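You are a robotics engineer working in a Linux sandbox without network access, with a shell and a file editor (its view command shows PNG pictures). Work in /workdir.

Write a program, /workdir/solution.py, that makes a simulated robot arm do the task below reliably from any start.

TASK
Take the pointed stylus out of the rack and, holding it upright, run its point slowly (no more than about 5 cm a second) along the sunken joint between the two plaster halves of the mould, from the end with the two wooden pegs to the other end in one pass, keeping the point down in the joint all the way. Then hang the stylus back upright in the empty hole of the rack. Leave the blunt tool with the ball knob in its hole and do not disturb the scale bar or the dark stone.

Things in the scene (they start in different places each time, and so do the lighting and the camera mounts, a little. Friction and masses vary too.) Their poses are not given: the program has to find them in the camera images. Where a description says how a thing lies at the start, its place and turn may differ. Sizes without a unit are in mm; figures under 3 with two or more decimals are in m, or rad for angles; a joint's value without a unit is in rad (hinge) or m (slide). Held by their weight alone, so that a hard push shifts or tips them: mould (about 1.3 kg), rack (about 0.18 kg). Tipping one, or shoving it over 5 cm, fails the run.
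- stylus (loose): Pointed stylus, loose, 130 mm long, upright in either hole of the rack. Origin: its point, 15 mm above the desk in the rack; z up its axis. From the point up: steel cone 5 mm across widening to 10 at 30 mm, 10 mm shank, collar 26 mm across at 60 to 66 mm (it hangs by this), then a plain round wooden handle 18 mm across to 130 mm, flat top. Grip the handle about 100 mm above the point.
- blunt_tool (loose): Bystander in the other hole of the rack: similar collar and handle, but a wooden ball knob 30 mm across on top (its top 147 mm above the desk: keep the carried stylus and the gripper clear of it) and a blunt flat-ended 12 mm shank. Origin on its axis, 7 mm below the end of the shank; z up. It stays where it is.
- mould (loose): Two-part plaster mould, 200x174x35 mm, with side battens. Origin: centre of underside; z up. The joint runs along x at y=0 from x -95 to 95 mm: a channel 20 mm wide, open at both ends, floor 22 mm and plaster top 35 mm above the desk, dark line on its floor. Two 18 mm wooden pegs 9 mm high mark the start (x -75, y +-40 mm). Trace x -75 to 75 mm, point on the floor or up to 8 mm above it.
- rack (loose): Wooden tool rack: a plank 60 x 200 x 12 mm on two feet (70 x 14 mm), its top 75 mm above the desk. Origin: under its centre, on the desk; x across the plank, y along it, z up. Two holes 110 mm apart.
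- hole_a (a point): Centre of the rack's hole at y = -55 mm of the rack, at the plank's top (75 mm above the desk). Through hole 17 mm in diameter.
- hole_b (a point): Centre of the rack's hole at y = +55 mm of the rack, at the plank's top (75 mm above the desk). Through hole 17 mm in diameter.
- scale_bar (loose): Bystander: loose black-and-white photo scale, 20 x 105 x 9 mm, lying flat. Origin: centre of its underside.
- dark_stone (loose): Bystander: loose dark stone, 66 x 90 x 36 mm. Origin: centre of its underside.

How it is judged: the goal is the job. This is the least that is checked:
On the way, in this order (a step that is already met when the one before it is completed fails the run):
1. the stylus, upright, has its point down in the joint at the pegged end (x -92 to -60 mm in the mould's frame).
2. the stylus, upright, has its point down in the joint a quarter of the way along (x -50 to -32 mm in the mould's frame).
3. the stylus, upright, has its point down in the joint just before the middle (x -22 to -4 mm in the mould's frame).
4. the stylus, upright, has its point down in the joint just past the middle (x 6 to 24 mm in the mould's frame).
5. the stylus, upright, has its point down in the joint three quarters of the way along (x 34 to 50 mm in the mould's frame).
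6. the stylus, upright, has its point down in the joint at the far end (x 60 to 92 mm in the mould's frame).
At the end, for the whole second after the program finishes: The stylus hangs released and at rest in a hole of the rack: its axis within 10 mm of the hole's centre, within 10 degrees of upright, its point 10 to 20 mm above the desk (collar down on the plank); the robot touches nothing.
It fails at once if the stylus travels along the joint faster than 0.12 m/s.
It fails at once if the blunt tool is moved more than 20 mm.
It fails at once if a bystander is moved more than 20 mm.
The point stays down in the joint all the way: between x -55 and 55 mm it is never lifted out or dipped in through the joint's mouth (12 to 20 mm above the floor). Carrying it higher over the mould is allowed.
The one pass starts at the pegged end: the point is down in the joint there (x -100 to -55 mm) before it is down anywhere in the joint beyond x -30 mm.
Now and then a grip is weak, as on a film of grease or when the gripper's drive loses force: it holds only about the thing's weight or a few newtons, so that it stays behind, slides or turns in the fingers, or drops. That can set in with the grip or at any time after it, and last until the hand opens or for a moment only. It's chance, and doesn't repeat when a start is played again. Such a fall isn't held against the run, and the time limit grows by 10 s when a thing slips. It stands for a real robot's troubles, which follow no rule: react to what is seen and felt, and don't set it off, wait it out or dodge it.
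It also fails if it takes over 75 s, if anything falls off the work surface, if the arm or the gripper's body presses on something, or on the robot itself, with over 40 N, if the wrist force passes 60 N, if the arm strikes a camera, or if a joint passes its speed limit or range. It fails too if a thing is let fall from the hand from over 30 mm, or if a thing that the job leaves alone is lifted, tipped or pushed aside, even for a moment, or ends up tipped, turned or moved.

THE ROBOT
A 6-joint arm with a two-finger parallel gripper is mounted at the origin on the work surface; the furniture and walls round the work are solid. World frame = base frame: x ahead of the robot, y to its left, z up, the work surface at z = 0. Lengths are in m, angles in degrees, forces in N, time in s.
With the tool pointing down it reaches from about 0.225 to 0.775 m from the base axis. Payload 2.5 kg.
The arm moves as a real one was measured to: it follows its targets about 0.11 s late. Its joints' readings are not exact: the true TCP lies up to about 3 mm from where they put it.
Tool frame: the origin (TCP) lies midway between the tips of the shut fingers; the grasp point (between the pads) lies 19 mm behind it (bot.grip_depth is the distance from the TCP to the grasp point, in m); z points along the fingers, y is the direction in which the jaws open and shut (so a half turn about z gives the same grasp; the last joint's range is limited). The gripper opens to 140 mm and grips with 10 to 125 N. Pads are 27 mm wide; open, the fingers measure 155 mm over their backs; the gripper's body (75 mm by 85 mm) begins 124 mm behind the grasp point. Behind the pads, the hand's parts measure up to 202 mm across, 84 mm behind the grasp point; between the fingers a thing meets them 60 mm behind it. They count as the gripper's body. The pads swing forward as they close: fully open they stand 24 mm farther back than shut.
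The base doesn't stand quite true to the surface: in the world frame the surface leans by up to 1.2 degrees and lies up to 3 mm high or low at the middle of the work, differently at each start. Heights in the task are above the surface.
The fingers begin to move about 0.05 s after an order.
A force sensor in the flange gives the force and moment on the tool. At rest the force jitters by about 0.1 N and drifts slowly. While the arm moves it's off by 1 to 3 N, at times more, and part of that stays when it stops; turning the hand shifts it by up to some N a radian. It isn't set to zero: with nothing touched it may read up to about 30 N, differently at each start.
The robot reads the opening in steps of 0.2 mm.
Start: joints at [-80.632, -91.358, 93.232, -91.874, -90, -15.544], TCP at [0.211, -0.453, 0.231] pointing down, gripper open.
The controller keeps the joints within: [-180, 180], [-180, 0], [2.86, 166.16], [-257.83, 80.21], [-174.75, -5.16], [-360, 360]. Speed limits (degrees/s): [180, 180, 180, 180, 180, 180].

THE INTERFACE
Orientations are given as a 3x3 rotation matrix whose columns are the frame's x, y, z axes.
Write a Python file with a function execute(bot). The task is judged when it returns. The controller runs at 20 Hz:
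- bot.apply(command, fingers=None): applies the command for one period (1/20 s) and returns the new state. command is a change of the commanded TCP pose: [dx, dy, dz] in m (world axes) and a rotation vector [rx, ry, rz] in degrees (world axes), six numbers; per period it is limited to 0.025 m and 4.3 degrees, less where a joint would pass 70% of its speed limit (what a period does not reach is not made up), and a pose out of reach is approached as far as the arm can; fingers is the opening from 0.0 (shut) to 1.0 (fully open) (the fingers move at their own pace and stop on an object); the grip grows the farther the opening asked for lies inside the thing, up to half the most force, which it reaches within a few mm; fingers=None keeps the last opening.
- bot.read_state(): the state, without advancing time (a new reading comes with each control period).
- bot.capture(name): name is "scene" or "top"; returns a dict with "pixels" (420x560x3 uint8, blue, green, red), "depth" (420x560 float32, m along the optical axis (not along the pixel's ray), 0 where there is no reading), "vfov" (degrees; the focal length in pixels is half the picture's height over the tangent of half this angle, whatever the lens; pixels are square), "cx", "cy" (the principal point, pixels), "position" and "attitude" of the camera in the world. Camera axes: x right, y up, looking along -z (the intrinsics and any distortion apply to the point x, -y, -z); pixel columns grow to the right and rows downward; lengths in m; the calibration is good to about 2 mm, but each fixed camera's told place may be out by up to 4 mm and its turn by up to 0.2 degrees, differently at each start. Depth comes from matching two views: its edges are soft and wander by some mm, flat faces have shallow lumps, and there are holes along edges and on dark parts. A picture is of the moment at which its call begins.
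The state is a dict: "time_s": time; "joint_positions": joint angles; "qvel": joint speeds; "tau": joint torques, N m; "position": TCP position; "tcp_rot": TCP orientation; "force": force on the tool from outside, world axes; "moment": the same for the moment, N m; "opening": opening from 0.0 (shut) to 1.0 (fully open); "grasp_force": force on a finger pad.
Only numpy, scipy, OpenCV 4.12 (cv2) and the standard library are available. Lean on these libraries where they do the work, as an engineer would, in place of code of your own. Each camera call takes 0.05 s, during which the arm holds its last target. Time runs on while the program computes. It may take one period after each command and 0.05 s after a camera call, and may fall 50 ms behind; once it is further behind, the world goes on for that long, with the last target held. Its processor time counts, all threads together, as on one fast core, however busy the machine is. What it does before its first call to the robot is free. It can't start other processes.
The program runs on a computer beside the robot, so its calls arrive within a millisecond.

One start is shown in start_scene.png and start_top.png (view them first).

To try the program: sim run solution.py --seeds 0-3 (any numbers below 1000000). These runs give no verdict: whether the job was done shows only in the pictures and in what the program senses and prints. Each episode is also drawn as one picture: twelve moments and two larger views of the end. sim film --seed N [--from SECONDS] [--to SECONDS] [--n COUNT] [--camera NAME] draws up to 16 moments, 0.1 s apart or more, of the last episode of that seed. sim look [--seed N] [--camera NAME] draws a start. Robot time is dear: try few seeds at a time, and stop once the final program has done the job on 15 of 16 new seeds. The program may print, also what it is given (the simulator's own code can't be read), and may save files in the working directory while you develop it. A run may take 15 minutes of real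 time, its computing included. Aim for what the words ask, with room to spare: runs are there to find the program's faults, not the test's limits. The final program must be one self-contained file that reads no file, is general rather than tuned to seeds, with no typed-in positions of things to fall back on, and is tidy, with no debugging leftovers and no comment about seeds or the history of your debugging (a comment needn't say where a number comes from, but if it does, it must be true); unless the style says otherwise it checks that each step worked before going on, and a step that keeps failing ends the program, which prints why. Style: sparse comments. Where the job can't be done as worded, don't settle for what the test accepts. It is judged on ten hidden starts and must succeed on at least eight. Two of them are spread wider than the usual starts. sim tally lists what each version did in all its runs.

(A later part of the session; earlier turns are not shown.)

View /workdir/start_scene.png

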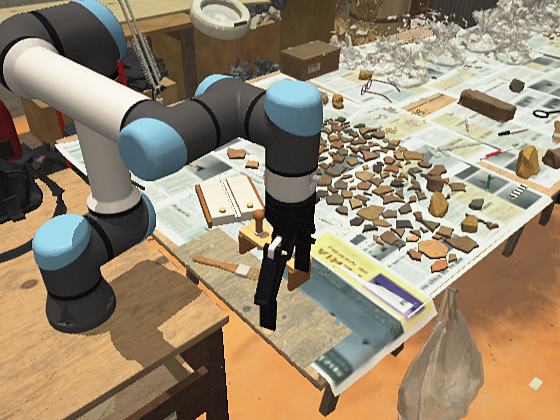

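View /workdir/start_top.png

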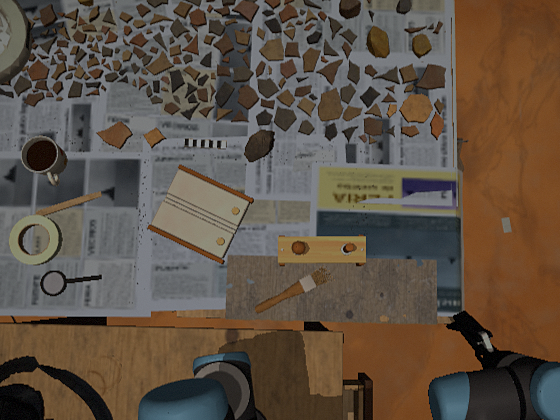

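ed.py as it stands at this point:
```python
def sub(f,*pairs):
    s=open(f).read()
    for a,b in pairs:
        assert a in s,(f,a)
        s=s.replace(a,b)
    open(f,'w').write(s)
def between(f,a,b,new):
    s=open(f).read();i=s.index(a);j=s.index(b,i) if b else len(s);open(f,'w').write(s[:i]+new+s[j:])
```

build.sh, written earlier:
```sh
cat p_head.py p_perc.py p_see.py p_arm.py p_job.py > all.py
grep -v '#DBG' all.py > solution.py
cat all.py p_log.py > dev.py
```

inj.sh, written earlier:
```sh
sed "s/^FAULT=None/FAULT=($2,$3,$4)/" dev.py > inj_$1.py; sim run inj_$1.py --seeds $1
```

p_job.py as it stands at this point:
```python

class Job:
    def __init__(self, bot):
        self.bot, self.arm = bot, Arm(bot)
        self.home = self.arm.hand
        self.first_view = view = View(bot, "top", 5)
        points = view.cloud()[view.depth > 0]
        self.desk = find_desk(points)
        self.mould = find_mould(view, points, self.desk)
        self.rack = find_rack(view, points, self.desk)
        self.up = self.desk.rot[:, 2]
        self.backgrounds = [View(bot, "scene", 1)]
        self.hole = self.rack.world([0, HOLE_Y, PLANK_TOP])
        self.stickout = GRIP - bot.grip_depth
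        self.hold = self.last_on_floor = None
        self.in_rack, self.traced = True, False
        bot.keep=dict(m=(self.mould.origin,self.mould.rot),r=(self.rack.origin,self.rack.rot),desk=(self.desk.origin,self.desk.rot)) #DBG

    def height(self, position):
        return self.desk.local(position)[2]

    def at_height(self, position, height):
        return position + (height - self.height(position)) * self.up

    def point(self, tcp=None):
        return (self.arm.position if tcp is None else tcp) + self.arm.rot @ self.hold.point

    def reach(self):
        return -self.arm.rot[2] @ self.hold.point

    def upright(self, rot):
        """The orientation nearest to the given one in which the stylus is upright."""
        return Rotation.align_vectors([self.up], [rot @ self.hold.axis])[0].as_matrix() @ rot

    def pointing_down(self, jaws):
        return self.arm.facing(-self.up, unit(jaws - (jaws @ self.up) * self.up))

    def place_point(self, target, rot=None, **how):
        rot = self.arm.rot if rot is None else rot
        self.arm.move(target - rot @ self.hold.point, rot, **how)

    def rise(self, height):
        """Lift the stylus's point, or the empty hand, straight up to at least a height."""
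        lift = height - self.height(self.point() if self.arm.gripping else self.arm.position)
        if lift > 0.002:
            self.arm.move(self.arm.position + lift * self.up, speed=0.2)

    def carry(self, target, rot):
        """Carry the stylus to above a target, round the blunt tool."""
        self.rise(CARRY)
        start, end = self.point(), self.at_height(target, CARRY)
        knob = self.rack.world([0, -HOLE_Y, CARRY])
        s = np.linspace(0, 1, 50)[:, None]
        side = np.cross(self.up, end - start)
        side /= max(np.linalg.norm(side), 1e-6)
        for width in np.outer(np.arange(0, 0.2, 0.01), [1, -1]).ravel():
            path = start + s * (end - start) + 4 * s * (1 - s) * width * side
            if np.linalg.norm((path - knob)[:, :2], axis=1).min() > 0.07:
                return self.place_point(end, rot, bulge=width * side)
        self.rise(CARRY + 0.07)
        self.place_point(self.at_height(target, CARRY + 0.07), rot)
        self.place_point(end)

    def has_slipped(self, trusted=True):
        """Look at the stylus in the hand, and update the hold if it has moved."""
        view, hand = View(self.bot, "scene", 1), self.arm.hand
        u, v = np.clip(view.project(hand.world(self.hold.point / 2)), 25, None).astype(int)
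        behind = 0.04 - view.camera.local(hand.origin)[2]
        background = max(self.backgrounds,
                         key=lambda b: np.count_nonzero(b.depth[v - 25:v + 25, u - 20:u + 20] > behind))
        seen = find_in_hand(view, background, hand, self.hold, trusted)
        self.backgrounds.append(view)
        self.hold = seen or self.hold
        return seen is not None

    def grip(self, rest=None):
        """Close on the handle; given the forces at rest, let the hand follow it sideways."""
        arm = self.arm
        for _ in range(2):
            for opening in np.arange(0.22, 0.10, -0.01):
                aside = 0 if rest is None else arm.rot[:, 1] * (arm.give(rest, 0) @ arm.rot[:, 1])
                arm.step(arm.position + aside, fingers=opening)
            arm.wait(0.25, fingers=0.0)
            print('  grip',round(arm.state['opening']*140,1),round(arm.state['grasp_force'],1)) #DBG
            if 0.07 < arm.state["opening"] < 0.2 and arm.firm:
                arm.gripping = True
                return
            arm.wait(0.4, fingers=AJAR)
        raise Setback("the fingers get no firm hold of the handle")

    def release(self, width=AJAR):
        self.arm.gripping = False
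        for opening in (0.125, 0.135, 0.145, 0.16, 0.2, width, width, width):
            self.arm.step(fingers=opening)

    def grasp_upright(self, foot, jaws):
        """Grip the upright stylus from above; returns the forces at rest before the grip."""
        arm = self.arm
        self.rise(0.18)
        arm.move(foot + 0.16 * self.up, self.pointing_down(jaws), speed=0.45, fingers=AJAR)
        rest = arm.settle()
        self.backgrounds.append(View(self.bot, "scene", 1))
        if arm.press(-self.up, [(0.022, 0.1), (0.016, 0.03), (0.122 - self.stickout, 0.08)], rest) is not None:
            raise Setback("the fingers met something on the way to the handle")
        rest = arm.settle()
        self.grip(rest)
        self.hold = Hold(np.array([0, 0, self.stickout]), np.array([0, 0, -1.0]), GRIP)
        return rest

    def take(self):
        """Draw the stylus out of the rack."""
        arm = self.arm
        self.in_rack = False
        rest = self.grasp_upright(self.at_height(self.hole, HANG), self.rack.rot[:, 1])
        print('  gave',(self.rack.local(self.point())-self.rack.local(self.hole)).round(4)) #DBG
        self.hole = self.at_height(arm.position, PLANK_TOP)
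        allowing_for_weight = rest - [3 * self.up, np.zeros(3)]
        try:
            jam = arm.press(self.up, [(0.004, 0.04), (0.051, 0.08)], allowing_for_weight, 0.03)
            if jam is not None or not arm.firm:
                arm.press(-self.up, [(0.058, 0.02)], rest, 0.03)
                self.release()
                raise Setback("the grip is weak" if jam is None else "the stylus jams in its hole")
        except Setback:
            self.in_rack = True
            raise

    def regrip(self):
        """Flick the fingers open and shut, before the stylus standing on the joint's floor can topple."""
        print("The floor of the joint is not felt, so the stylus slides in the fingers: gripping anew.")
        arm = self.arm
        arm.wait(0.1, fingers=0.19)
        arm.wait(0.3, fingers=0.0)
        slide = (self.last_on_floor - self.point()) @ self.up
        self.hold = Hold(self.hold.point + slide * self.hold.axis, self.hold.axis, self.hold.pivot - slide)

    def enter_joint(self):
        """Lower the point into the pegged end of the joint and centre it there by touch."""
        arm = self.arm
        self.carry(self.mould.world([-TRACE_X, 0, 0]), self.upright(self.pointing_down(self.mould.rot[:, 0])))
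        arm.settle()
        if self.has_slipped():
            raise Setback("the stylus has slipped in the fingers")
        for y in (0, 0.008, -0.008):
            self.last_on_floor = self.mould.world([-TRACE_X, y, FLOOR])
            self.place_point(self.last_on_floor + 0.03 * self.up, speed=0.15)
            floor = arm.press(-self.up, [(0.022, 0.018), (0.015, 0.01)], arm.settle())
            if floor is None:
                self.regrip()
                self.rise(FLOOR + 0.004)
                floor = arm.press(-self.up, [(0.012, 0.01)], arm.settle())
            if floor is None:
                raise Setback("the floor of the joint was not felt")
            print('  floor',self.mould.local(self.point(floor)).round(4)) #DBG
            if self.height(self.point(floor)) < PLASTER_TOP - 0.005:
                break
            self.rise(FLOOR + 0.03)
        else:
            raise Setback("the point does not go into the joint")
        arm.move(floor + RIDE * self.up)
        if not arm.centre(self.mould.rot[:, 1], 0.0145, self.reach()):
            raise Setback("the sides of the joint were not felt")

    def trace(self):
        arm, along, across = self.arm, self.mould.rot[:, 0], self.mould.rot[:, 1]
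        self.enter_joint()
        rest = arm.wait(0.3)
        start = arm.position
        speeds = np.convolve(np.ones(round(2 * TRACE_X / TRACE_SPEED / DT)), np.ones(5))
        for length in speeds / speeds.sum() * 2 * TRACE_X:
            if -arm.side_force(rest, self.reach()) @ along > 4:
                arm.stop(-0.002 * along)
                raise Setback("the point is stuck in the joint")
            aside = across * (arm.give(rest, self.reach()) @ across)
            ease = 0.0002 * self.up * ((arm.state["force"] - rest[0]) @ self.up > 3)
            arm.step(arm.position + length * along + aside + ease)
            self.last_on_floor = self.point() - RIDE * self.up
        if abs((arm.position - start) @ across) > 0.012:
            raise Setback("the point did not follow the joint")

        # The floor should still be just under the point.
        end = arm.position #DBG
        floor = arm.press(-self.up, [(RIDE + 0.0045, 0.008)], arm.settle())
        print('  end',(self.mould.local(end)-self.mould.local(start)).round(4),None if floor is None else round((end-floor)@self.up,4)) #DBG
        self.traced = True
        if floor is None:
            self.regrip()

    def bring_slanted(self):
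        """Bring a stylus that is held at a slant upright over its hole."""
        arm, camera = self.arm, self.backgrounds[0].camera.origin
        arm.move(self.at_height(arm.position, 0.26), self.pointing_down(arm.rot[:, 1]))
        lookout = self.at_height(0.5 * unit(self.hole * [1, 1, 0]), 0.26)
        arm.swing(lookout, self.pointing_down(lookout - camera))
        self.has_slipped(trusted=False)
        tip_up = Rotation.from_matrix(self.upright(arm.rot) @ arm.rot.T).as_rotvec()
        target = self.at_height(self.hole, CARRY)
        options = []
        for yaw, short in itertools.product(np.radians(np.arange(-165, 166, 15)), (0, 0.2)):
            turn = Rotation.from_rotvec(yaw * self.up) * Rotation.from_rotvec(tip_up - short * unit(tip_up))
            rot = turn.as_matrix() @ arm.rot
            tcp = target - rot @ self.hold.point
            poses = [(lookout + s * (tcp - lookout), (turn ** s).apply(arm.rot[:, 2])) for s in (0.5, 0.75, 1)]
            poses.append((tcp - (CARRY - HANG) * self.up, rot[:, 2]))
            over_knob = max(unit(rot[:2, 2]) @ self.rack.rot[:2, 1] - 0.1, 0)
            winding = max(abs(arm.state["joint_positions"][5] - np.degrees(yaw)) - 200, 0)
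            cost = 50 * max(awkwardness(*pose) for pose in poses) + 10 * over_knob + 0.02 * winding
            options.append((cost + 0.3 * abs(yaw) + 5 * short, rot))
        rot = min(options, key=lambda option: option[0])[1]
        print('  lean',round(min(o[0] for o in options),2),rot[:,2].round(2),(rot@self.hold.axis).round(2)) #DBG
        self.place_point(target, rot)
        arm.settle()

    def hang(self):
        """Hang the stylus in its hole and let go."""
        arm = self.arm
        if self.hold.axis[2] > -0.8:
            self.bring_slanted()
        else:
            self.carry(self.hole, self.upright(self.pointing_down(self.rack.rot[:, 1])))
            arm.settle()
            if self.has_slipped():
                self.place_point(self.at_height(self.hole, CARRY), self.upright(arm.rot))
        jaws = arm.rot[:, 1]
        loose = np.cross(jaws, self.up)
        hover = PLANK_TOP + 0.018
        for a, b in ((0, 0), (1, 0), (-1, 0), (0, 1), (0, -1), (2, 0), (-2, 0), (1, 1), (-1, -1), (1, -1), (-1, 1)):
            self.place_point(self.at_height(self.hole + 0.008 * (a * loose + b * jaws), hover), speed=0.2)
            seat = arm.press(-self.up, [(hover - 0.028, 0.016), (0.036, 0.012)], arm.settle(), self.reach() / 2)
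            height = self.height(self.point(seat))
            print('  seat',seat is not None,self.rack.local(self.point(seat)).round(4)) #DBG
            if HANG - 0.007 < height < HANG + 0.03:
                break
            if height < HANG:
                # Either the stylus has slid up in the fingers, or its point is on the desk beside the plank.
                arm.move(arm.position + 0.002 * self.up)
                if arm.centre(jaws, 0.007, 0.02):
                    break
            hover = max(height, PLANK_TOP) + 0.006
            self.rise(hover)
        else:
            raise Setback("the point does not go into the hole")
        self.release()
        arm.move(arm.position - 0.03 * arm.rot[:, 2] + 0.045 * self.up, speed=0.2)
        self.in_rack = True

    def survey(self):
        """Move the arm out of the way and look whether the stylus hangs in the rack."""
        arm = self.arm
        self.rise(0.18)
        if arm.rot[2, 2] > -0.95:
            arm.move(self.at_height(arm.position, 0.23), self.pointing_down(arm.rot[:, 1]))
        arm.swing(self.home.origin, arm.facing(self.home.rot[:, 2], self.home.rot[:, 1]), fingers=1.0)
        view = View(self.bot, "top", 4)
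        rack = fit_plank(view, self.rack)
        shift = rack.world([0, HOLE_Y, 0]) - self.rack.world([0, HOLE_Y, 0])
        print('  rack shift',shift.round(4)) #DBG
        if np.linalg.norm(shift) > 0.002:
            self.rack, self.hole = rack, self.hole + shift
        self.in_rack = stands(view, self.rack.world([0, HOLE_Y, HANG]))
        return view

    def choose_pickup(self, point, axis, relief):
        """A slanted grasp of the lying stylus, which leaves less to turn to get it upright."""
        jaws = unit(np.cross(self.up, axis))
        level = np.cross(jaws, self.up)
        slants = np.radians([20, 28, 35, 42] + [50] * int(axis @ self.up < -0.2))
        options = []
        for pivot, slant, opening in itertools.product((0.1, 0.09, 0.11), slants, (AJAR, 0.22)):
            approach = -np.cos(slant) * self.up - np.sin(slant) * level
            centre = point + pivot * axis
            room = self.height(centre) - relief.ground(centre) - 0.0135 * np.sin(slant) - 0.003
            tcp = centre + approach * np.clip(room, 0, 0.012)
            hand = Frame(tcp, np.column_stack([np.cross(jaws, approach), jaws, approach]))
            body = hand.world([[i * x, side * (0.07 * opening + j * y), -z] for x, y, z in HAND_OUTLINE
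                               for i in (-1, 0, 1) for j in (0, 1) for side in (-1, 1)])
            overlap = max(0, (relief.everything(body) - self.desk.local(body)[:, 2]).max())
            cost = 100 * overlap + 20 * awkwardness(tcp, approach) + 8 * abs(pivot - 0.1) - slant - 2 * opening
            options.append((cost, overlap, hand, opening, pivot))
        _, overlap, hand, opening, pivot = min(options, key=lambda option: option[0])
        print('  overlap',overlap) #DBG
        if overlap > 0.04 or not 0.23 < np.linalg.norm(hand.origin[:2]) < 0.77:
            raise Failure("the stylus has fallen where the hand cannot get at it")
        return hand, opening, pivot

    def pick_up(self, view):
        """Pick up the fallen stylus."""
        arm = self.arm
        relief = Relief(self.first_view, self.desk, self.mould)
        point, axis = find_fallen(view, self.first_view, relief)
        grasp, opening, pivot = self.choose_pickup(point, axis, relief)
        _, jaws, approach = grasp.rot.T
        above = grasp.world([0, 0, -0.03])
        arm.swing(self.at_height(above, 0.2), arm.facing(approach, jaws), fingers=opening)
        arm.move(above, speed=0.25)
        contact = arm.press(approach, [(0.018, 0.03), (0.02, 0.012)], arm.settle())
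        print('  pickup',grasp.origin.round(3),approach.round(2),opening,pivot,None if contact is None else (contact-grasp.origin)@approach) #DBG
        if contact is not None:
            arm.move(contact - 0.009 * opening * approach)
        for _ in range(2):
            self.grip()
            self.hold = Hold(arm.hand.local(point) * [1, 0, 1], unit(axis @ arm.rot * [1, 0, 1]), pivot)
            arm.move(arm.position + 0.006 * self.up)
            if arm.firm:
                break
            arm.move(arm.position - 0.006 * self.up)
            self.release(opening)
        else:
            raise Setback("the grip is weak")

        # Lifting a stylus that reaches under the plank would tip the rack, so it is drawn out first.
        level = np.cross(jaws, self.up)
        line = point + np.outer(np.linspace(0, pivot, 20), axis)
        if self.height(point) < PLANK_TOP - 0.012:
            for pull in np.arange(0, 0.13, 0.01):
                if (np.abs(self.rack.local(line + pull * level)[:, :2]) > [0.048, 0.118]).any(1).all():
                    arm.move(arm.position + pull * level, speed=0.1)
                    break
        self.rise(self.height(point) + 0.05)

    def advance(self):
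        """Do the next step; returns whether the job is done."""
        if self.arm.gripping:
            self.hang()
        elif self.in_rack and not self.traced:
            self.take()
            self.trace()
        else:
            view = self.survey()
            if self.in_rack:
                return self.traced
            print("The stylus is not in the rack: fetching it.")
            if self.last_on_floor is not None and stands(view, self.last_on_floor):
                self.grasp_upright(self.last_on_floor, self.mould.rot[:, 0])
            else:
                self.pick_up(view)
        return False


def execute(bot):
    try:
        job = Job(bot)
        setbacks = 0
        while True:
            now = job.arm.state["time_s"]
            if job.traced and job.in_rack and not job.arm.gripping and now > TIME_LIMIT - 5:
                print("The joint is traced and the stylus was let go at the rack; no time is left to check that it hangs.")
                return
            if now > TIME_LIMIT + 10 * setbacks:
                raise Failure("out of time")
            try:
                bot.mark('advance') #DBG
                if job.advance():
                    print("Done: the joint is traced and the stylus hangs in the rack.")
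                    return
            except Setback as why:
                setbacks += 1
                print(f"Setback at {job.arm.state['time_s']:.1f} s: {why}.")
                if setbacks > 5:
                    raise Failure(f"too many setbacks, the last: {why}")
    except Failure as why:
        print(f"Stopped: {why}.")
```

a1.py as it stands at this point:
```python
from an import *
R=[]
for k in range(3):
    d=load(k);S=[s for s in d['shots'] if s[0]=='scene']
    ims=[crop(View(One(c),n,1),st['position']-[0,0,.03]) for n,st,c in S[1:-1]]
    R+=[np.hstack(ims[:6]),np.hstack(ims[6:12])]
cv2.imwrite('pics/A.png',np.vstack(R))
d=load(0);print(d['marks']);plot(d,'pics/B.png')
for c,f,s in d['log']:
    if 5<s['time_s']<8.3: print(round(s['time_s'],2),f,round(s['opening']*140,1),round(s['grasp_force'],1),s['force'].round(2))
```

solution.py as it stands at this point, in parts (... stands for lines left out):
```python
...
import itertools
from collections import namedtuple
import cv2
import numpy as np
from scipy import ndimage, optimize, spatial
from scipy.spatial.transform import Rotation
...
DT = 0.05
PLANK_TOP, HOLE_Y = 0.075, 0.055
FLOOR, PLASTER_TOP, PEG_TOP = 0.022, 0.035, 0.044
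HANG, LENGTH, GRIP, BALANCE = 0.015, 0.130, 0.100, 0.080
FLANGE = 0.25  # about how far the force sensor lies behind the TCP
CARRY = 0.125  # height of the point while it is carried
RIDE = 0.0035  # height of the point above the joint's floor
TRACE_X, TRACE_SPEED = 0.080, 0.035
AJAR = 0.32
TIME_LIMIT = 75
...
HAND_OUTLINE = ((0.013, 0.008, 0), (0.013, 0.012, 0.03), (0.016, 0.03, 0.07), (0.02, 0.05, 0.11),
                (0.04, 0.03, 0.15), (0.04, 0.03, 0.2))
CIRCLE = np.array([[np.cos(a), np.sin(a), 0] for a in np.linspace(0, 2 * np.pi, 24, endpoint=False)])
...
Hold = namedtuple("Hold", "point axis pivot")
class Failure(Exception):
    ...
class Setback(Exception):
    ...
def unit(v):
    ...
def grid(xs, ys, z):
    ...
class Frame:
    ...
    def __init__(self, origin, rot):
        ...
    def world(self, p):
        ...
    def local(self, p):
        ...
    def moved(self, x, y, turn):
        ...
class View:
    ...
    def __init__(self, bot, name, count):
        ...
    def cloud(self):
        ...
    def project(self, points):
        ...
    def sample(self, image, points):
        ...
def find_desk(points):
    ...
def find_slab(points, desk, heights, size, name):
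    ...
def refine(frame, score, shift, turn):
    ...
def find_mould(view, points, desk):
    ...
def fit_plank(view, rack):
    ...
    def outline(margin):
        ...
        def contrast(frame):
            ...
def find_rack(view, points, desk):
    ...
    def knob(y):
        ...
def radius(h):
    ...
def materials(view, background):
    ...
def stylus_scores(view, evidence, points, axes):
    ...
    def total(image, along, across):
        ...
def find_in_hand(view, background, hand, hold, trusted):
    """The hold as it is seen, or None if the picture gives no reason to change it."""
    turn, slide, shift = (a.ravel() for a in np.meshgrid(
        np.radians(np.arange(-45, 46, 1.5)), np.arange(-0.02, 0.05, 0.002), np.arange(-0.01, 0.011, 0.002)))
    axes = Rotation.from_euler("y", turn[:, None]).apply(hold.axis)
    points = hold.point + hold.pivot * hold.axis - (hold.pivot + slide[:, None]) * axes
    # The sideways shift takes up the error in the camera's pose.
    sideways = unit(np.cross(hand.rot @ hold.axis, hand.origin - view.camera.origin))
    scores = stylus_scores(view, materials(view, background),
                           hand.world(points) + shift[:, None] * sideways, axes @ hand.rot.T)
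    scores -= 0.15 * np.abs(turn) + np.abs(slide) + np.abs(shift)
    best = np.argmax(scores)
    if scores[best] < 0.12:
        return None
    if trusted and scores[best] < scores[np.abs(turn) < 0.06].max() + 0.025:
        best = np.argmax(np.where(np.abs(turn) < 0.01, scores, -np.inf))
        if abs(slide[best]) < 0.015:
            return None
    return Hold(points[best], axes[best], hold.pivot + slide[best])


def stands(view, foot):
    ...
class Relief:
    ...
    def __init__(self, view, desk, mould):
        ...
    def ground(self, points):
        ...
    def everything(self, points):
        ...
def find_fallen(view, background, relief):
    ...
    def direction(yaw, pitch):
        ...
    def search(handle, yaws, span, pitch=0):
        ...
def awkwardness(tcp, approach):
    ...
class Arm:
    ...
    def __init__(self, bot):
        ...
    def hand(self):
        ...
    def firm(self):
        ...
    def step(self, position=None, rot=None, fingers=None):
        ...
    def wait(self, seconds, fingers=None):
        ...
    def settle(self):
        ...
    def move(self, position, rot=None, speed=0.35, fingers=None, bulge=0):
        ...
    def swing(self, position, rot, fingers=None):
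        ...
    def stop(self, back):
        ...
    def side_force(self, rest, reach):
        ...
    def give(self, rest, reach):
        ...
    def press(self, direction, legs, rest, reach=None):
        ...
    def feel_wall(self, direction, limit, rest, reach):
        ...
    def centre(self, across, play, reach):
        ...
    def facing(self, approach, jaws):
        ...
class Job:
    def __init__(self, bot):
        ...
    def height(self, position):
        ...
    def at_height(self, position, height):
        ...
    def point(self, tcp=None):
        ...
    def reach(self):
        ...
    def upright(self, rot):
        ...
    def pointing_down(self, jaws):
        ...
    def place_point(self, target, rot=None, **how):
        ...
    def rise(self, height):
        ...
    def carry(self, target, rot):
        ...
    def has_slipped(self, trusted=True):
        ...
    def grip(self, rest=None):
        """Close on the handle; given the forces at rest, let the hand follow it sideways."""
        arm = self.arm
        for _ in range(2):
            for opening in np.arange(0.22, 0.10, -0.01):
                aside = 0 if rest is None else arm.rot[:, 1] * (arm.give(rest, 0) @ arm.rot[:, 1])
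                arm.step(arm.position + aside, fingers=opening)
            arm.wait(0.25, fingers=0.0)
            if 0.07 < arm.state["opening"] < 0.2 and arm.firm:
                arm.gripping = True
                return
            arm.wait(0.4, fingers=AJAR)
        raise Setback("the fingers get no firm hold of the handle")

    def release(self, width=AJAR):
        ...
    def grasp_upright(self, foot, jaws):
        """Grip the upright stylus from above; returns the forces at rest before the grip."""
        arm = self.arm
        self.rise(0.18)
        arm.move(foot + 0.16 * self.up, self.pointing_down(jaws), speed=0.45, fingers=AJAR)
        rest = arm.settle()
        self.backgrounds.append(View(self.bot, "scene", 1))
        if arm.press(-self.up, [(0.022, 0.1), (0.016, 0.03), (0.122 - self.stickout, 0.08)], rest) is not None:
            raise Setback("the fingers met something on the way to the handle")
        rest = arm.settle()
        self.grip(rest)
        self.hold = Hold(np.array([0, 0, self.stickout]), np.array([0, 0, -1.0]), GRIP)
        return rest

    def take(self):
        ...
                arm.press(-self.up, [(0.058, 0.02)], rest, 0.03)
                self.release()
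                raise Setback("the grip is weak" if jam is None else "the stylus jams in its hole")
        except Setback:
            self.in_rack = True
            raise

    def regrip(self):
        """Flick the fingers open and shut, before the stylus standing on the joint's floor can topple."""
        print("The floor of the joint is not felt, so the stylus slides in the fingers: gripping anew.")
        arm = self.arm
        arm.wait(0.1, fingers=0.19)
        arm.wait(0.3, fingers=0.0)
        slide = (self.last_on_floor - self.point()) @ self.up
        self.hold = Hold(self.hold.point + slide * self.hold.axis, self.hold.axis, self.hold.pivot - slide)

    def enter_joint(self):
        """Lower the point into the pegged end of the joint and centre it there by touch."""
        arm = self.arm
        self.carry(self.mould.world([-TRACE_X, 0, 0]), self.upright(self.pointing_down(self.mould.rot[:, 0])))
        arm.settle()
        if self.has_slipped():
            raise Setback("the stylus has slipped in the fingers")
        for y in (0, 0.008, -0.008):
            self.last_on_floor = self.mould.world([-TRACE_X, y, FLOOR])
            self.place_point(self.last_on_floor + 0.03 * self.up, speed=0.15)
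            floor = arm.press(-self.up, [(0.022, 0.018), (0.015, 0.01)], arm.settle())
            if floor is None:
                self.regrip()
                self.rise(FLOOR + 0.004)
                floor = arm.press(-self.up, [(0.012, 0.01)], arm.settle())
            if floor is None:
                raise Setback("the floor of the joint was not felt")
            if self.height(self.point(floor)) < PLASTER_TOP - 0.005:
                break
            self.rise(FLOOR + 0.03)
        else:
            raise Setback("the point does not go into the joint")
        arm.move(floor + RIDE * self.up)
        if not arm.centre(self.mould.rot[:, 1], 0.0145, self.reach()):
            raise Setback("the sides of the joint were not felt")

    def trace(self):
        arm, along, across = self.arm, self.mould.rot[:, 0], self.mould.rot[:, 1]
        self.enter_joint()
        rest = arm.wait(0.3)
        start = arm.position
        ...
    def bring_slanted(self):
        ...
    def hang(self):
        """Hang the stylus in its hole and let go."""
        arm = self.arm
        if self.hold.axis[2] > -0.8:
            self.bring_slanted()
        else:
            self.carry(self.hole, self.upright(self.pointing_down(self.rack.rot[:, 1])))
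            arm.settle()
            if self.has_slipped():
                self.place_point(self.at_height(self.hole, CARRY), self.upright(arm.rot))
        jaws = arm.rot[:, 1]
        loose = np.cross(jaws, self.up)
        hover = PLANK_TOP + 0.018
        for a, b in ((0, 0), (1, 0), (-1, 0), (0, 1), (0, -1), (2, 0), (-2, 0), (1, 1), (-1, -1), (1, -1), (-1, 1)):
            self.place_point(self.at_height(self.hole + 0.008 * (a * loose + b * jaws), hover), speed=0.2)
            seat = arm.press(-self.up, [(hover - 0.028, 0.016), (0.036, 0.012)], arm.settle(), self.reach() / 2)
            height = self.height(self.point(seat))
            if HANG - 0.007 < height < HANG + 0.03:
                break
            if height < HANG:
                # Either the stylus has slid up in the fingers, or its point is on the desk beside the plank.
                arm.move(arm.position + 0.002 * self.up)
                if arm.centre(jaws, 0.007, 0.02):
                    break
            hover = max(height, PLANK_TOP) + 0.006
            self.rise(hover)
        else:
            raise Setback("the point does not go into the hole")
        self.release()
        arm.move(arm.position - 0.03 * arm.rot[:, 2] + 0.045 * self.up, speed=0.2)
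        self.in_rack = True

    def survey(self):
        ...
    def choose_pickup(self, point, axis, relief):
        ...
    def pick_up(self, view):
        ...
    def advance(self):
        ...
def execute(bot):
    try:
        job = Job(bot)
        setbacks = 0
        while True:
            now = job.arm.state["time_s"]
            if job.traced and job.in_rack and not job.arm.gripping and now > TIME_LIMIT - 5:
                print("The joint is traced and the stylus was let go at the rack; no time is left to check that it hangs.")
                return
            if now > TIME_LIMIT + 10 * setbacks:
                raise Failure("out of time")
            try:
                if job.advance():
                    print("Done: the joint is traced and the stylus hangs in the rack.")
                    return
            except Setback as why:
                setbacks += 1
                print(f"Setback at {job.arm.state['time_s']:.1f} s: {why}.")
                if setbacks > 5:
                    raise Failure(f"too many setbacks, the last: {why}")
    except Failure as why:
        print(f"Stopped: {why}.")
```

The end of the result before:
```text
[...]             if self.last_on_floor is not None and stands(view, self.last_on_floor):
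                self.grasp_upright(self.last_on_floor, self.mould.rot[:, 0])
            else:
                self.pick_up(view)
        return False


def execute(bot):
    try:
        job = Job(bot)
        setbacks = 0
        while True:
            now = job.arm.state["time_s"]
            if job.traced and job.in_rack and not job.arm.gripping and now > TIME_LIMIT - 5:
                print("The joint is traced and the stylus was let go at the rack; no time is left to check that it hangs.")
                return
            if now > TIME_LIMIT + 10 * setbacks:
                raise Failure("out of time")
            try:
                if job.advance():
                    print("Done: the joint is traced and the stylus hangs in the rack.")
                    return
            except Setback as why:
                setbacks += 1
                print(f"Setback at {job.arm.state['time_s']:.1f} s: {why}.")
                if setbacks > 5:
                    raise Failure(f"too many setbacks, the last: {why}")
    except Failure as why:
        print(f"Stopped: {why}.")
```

```bash
cd /workdir; python3 - <<'E'
from ed import *
sub('p_see.py',("abs(slide[best]) < 0.015","abs(slide[best]) < 0.019"))
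sub('p_job.py',("""        arm = self.arm
        arm.wait(0.1, fingers=0.19)
        arm.wait(0.3, fingers=0.0)
        slide = (self.last_on_floor - self.point()) @ self.up
        self.hold = Hold(self.hold.point + slide * self.hold.axis, self.hold.axis, self.hold.pivot - slide)
""","""        self.arm.wait(0.1, fingers=0.19)
        self.arm.wait(0.3, fingers=0.0)
        self.correct_hold(self.arm.position)
"""),("    def regrip(self):",'''    def correct_hold(self, tcp):
        """Account for any slide in the fingers, given where the TCP is when the point is on the joint's floor."""
        slide = (self.last_on_floor - self.point(tcp)) @ self.up
        if abs(slide) > 0.004:
            self.hold = Hold(self.hold.point + slide * self.hold.axis, self.hold.axis, self.hold.pivot - slide)

    def regrip(self):'''),
("""            if self.height(self.point(floor)) < PLASTER_TOP - 0.005:
                break
            self.rise(FLOOR + 0.03)
        else:
            raise Setback("the point does not go into the joint")
        arm.move(floor + RIDE * self.up)
        if not arm.centre(self.mould.rot[:, 1], 0.0145, self.reach()):
            raise Setback("the sides of the joint were not felt")
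""","""            arm.move(floor + RIDE * self.up)
            if arm.centre(self.mould.rot[:, 1], 0.0145, self.reach()):
                self.correct_hold(floor)
                return
            if self.height(self.point(floor)) < PLASTER_TOP - 0.005:
                raise Setback("the sides of the joint were not felt")
            self.rise(FLOOR + 0.03)
        raise Setback("the point does not go into the joint")
"""),("hover = PLANK_TOP + 0.018","hover = PLANK_TOP + 0.024"),
("        end = arm.position #DBG\n","        end = arm.position\n"),
("""        if floor is None:
            self.regrip()

    def bring""","""        if floor is None:
            self.regrip()
        else:
            print(f"Traced the joint, ending {1000 * (end - floor) @ self.up:.1f} mm above its floor.")

    def bring"""),
("The joint is traced and the stylus was let go at the rack; no time is left to check that it hangs.","The joint is traced and the stylus let go at the rack; no time is left to see that it hangs."),
("The floor of the joint is not felt, so the stylus slides in the fingers: gripping anew.","The floor of the joint is not felt; the stylus may be sliding in the fingers: gripping anew."))
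E
sh build.sh; python3 -m pyflakes solution.py; awk 'length>120' solution.py; sh inj.sh 15 2.2 0.133 2; sim run solution.py --seeds 100-107
```

```text
seed 15: ran (48.73 s, 0.38 s of it while the program computed)
  peaks (forces smoothed over 0.04 s; joint_speed as a share of its limit): {'wrist_N': 11.14, 'joint_speed': 0.29}
  printed:
      vote 1.71
      grip 15.8 60.7
      gave [-0.   -0.   -0.06]
    INJECT (2.2, 0.133, 2) 7.2833 [ 0.552 -0.027  0.209]
      hand [ 0.42 -3.   34.   -4.  ]
    Setback at 7.8 s: the stylus has slipped in the fingers.
      hand [ 0.51  0.   -0.   -2.  ]
      seat True [-0.0006  0.0533  0.012 ]
      grip 15.8 60.7
      gave [-0.   -0.   -0.06]
      hand [ 0.39  1.5   6.   -2.  ]
      floor [-0.08   -0.0001  0.0217]
      walls 0.0077 -0.0069
      end [ 0.16 -0.    0.  ] 0.0039
    Traced the joint, ending 3.9 mm above its floor.
      hand [ 0.33 -1.5   4.   -4.  ]
      seat True [0.0001 0.0549 0.0151]
      rack shift [-0.0001 -0.0001 -0.    ]
      stands 68
    Done: the joint is traced and the stylus hangs in the rack.
    saved r2030170
seed 15 drawn, picture: /workdir/pics/film_29_15.png
1 run
seed 100: ran (33.9 s, 0.35 s of it while the program computed)
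  peaks (forces smoothed over 0.04 s; joint_speed as a share of its limit): {'wrist_N': 10.76, 'joint_speed': 0.29}
  printed:
    Traced the joint, ending 3.2 mm above its floor.
    Done: the joint is traced and the stylus hangs in the rack.
seed 101: ran (32.92 s, 0.38 s of it while the program computed)
  peaks (forces smoothed over 0.04 s; joint_speed as a share of its limit): {'wrist_N': 14.62, 'joint_speed': 0.3}
  printed:
    Traced the joint, ending 3.5 mm above its floor.
    Done: the joint is traced and the stylus hangs in the rack.
seed 102: ran (34.21 s, 0.36 s of it while the program computed)
  peaks (forces smoothed over 0.04 s; joint_speed as a share of its limit): {'wrist_N': 9.65, 'joint_speed': 0.26}
  printed:
    Traced the joint, ending 3.5 mm above its floor.
    Done: the joint is traced and the stylus hangs in the rack.
seed 103: ran (36.54 s, 0.34 s of it while the program computed)
  peaks (forces smoothed over 0.04 s; joint_speed as a share of its limit): {'wrist_N': 9.69, 'joint_speed': 0.29}
  printed:
    Traced the joint, ending 3.9 mm above its floor.
    Done: the joint is traced and the stylus hangs in the rack.
seed 104: ran (33.68 s, 0.43 s of it while the program computed)
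  peaks (forces smoothed over 0.04 s; joint_speed as a share of its limit): {'wrist_N': 10.88, 'joint_speed': 0.32}
  printed:
    Traced the joint, ending 2.7 mm above its floor.
    Done: the joint is traced and the stylus hangs in the rack.
seed 105: ran (36.18 s, 0.38 s of it while the program computed)
  peaks (forces smoothed over 0.04 s; joint_speed as a share of its limit): {'wrist_N': 12.44, 'joint_speed': 0.26}
  printed:
    Traced the joint, ending 3.8 mm above its floor.
    Done: the joint is traced and the stylus hangs in the rack.
seed 106: ran (33.03 s, 0.28 s of it while the program computed)
  peaks (forces smoothed over 0.04 s; joint_speed as a share of its limit): {'wrist_N': 12.63, 'joint_speed': 0.31}
  printed:
    Traced the joint, ending 3.5 mm above its floor.
    Done: the joint is traced and the stylus hangs in the rack.
seed 107: ran (35.38 s, 0.33 s of it while the program computed)
  peaks (forces smoothed over 0.04 s; joint_speed as a share of its limit): {'wrist_N': 12.94, 'joint_speed': 0.29}
  printed:
    Traced the joint, ending 2.8 mm above its floor.
    Done: the joint is traced and the stylus hangs in the rack.
seed 100 drawn, picture: /workdir/pics/film_37_100.png
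seed 101 drawn, picture: /workdir/pics/film_37_101.png
seed 102 drawn, picture: /workdir/pics/film_37_102.png
seed 103 drawn, picture: /workdir/pics/film_37_103.png
seed 104 drawn, picture: /workdir/pics/film_37_104.png
seed 105 drawn, picture: /workdir/pics/film_37_105.png
seed 106 drawn, picture: /workdir/pics/film_37_106.png
seed 107 drawn, picture: /workdir/pics/film_37_107.png
8 run
```

```bash
cd /workdir; sim run solution.py --seeds 108-115 | grep -v drawn; python3 - <<'E'
import cv2,glob,numpy as np
T=[]
for s in range(100,116):
    im=cv2.imread(sorted(glob.glob(f'pics/film_*_{s}.png'))[-1]);t=im[675+110:675+350,110:500].copy();cv2.putText(t,str(s),(3,18),0,.6,(0,255,255),2);T.append(cv2.resize(t,None,fx=1.2,fy=1.2,interpolation=cv2.INTER_CUBIC))
cv2.imwrite('pics/A.png',np.vstack([np.hstack(T[i:i+4]) for i in range(0,16,4)]))
E
sim film --seed 104 --from 11 --to 22 --n 8; sim tally
```

View /workdir/pics/A.png

```text
seed 108: ran (34.38 s, 0.33 s of it while the program computed)
  peaks (forces smoothed over 0.04 s; joint_speed as a share of its limit): {'wrist_N': 12.84, 'joint_speed': 0.27}
  printed:
    Traced the joint, ending 2.3 mm above its floor.
    Done: the joint is traced and the stylus hangs in the rack.
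seed 109: ran (34.05 s, 0.4 s of it while the program computed)
  peaks (forces smoothed over 0.04 s; joint_speed as a share of its limit): {'wrist_N': 8.86, 'joint_speed': 0.28}
  printed:
    Traced the joint, ending 2.6 mm above its floor.
    Done: the joint is traced and the stylus hangs in the rack.
seed 110: ran (34.53 s, 0.38 s of it while the program computed)
  peaks (forces smoothed over 0.04 s; joint_speed as a share of its limit): {'wrist_N': 10.34, 'joint_speed': 0.28}
  printed:
    Traced the joint, ending 2.7 mm above its floor.
    Done: the joint is traced and the stylus hangs in the rack.
seed 111: ran (34.25 s, 0.35 s of it while the program computed)
  peaks (forces smoothed over 0.04 s; joint_speed as a share of its limit): {'wrist_N': 12.44, 'joint_speed': 0.27}
  printed:
    Traced the joint, ending 3.2 mm above its floor.
    Done: the joint is traced and the stylus hangs in the rack.
seed 112: ran (36.35 s, 0.45 s of it while the program computed)
  peaks (forces smoothed over 0.04 s; joint_speed as a share of its limit): {'wrist_N': 12.46, 'joint_speed': 0.3}
  printed:
    Traced the joint, ending 3.5 mm above its floor.
    Done: the joint is traced and the stylus hangs in the rack.
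seed 113: ran (33.92 s, 0.37 s of it while the program computed)
  peaks (forces smoothed over 0.04 s; joint_speed as a share of its limit): {'wrist_N': 12.28, 'joint_speed': 0.3}
  printed:
    Traced the joint, ending 3.5 mm above its floor.
    Done: the joint is traced and the stylus hangs in the rack.
seed 114: ran (32.67 s, 0.37 s of it while the program computed)
  peaks (forces smoothed over 0.04 s; joint_speed as a share of its limit): {'wrist_N': 9.26, 'joint_speed': 0.28}
  printed:
    Traced the joint, ending 3.5 mm above its floor.
    Done: the joint is traced and the stylus hangs in the rack.
seed 115: ran (32.92 s, 0.38 s of it while the program computed)
  peaks (forces smoothed over 0.04 s; joint_speed as a share of its limit): {'wrist_N': 11.04, 'joint_speed': 0.25}
  printed:
    Traced the joint, ending 2.8 mm above its floor.
    Done: the joint is traced and the stylus hangs in the rack.
8 run
picture: /workdir/pics/part_4_104.png
versions 1-8: 18 runs
version 9, inj_10.py: 1 runs, on seeds 10; peak wrist force 3 N, highest fall 82 mm, largest shift of a thing to be left alone 0 mm
version 10, inj_10.py: 1 runs, on seeds 10; peak wrist force 13 N, highest fall 72 mm, largest shift of a thing to be left alone 0 mm
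version 11, inj_11.py: 1 runs, on seeds 11; peak wrist force 6 N, highest fall 758 mm, largest shift of a thing to be left alone 0 mm
version 12, inj_12.py: 1 runs, on seeds 12; peak wrist force 7 N, highest fall 0 mm, largest shift of a thing to be left alone 0 mm
version 13, inj_13.py: 1 runs, on seeds 13; peak wrist force 8 N, highest fall 1 mm, largest shift of a thing to be left alone 0 mm
version 14, inj_11.py: 1 runs, on seeds 11; peak wrist force 19 N, highest fall 170 mm, largest shift of a thing to be left alone 0 mm
version 15, inj_14.py: 1 runs, on seeds 14; peak wrist force 13 N, highest fall 0 mm, largest shift of a thing to be left alone 1 mm
version 16, inj_15.py: 1 runs, on seeds 15; peak wrist force 8 N, highest fall 0 mm, largest shift of a thing to be left alone 0 mm
version 17, inj_16.py: 1 runs, on seeds 16; peak wrist force 10 N, highest fall 0 mm, largest shift of a thing to be left alone 0 mm
version 18, inj_17.py: 1 runs, on seeds 17; peak wrist force 28 N, highest fall 85 mm, largest shift of a thing to be left alone 0 mm
version 19, inj_15.py: 1 runs, on seeds 15; peak wrist force 11 N, highest fall 4 mm, largest shift of a thing to be left alone 0 mm
version 20, solution.py as it stands: 16 runs, on seeds 100-115; peak wrist force 15 N, highest fall 0 mm, largest shift of a thing to be left alone 4 mm
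```

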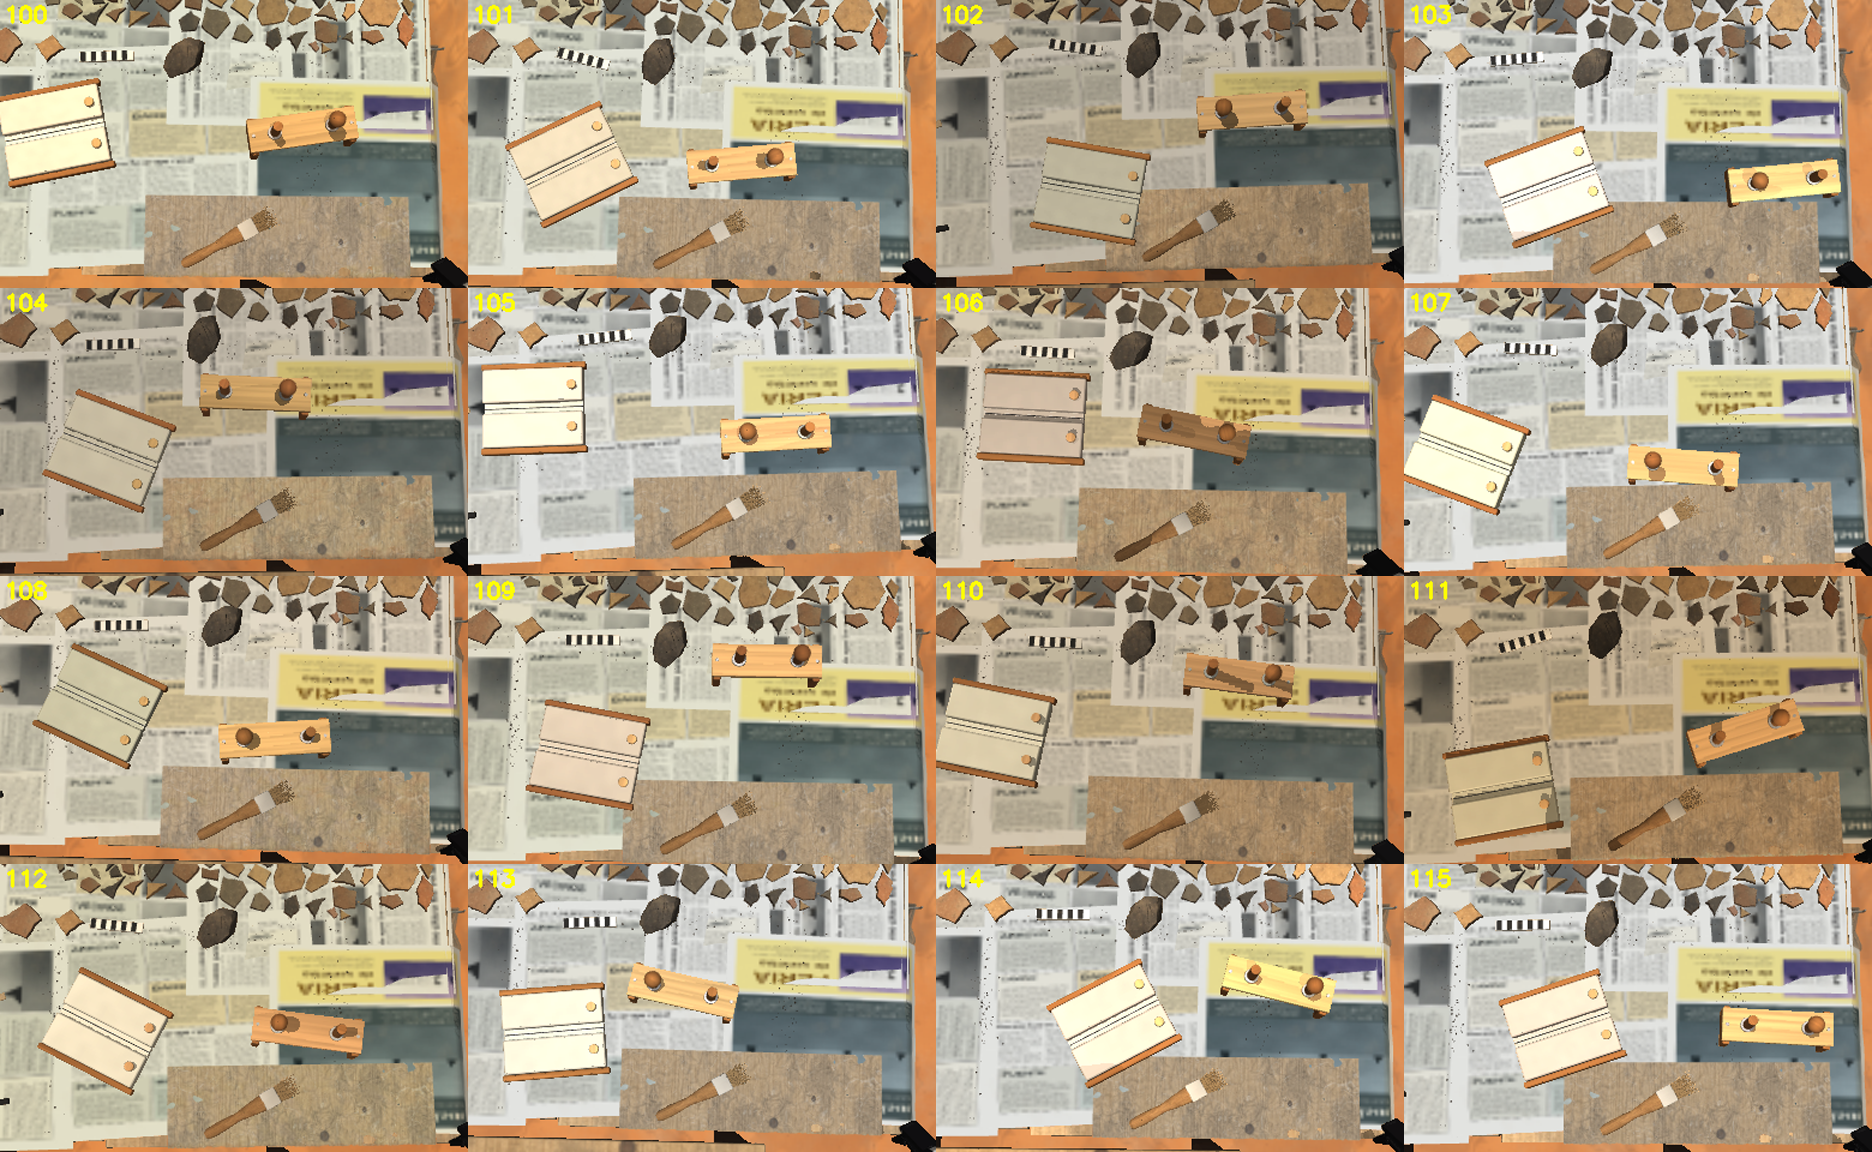

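View /workdir/pics/part_4_104.png

```bash
cd /workdir; grep -nE 'DBG|DEBUG|seed|pickle|open\(|bot\.(mark|keep)' solution.py; mkdir -p dev; mv p_*.py a[0-9].py an.py all.py dev.py ed.py grab.py inj* tp.py v.py v2.py build.sh data dev/; rm -rf __pycache__; ls; sim tally | tail -1
```

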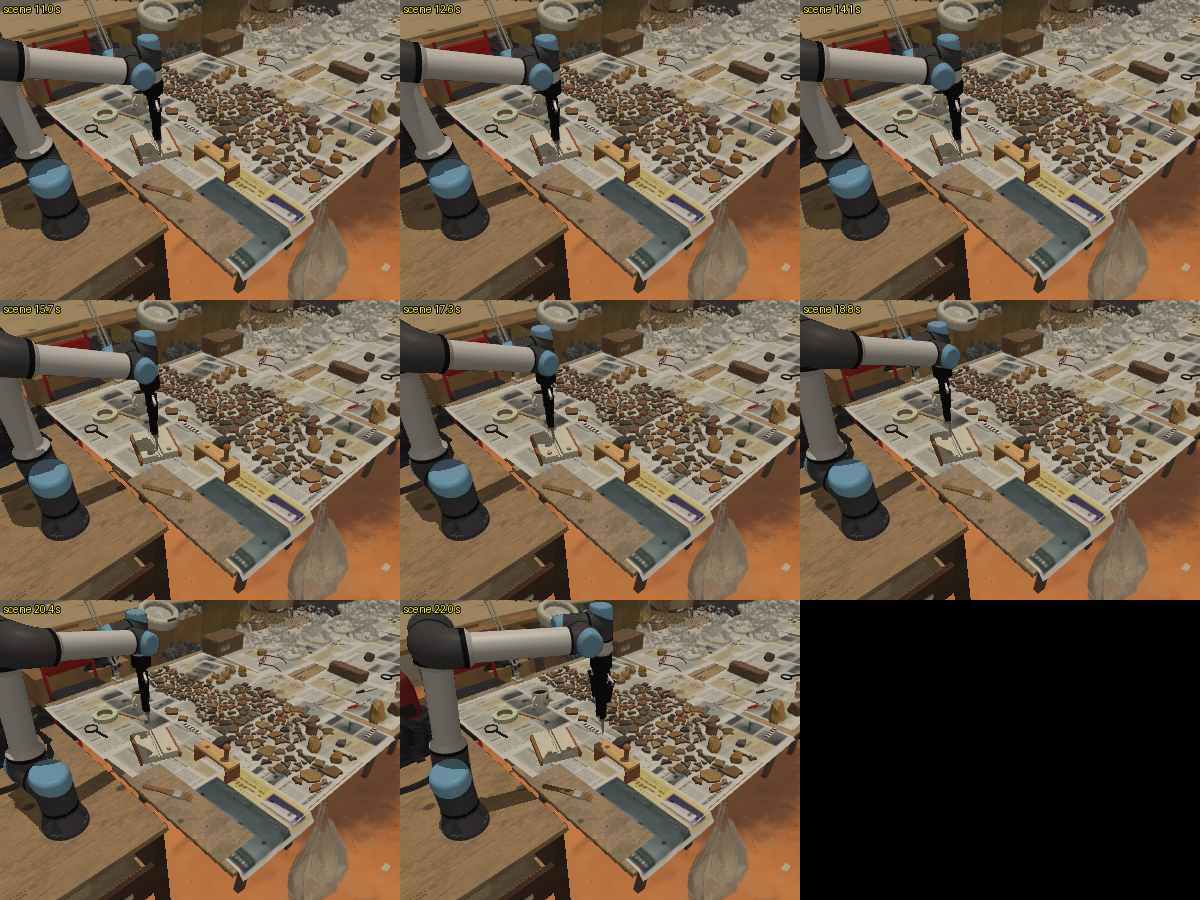

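```text
dev
pics
solution.py
start_scene.png
start_top.png
version 20, solution.py as it stands: 16 runs, on seeds 100-115; peak wrist force 15 N, highest fall 0 mm, largest shift of a thing to be left alone 4 mm
```

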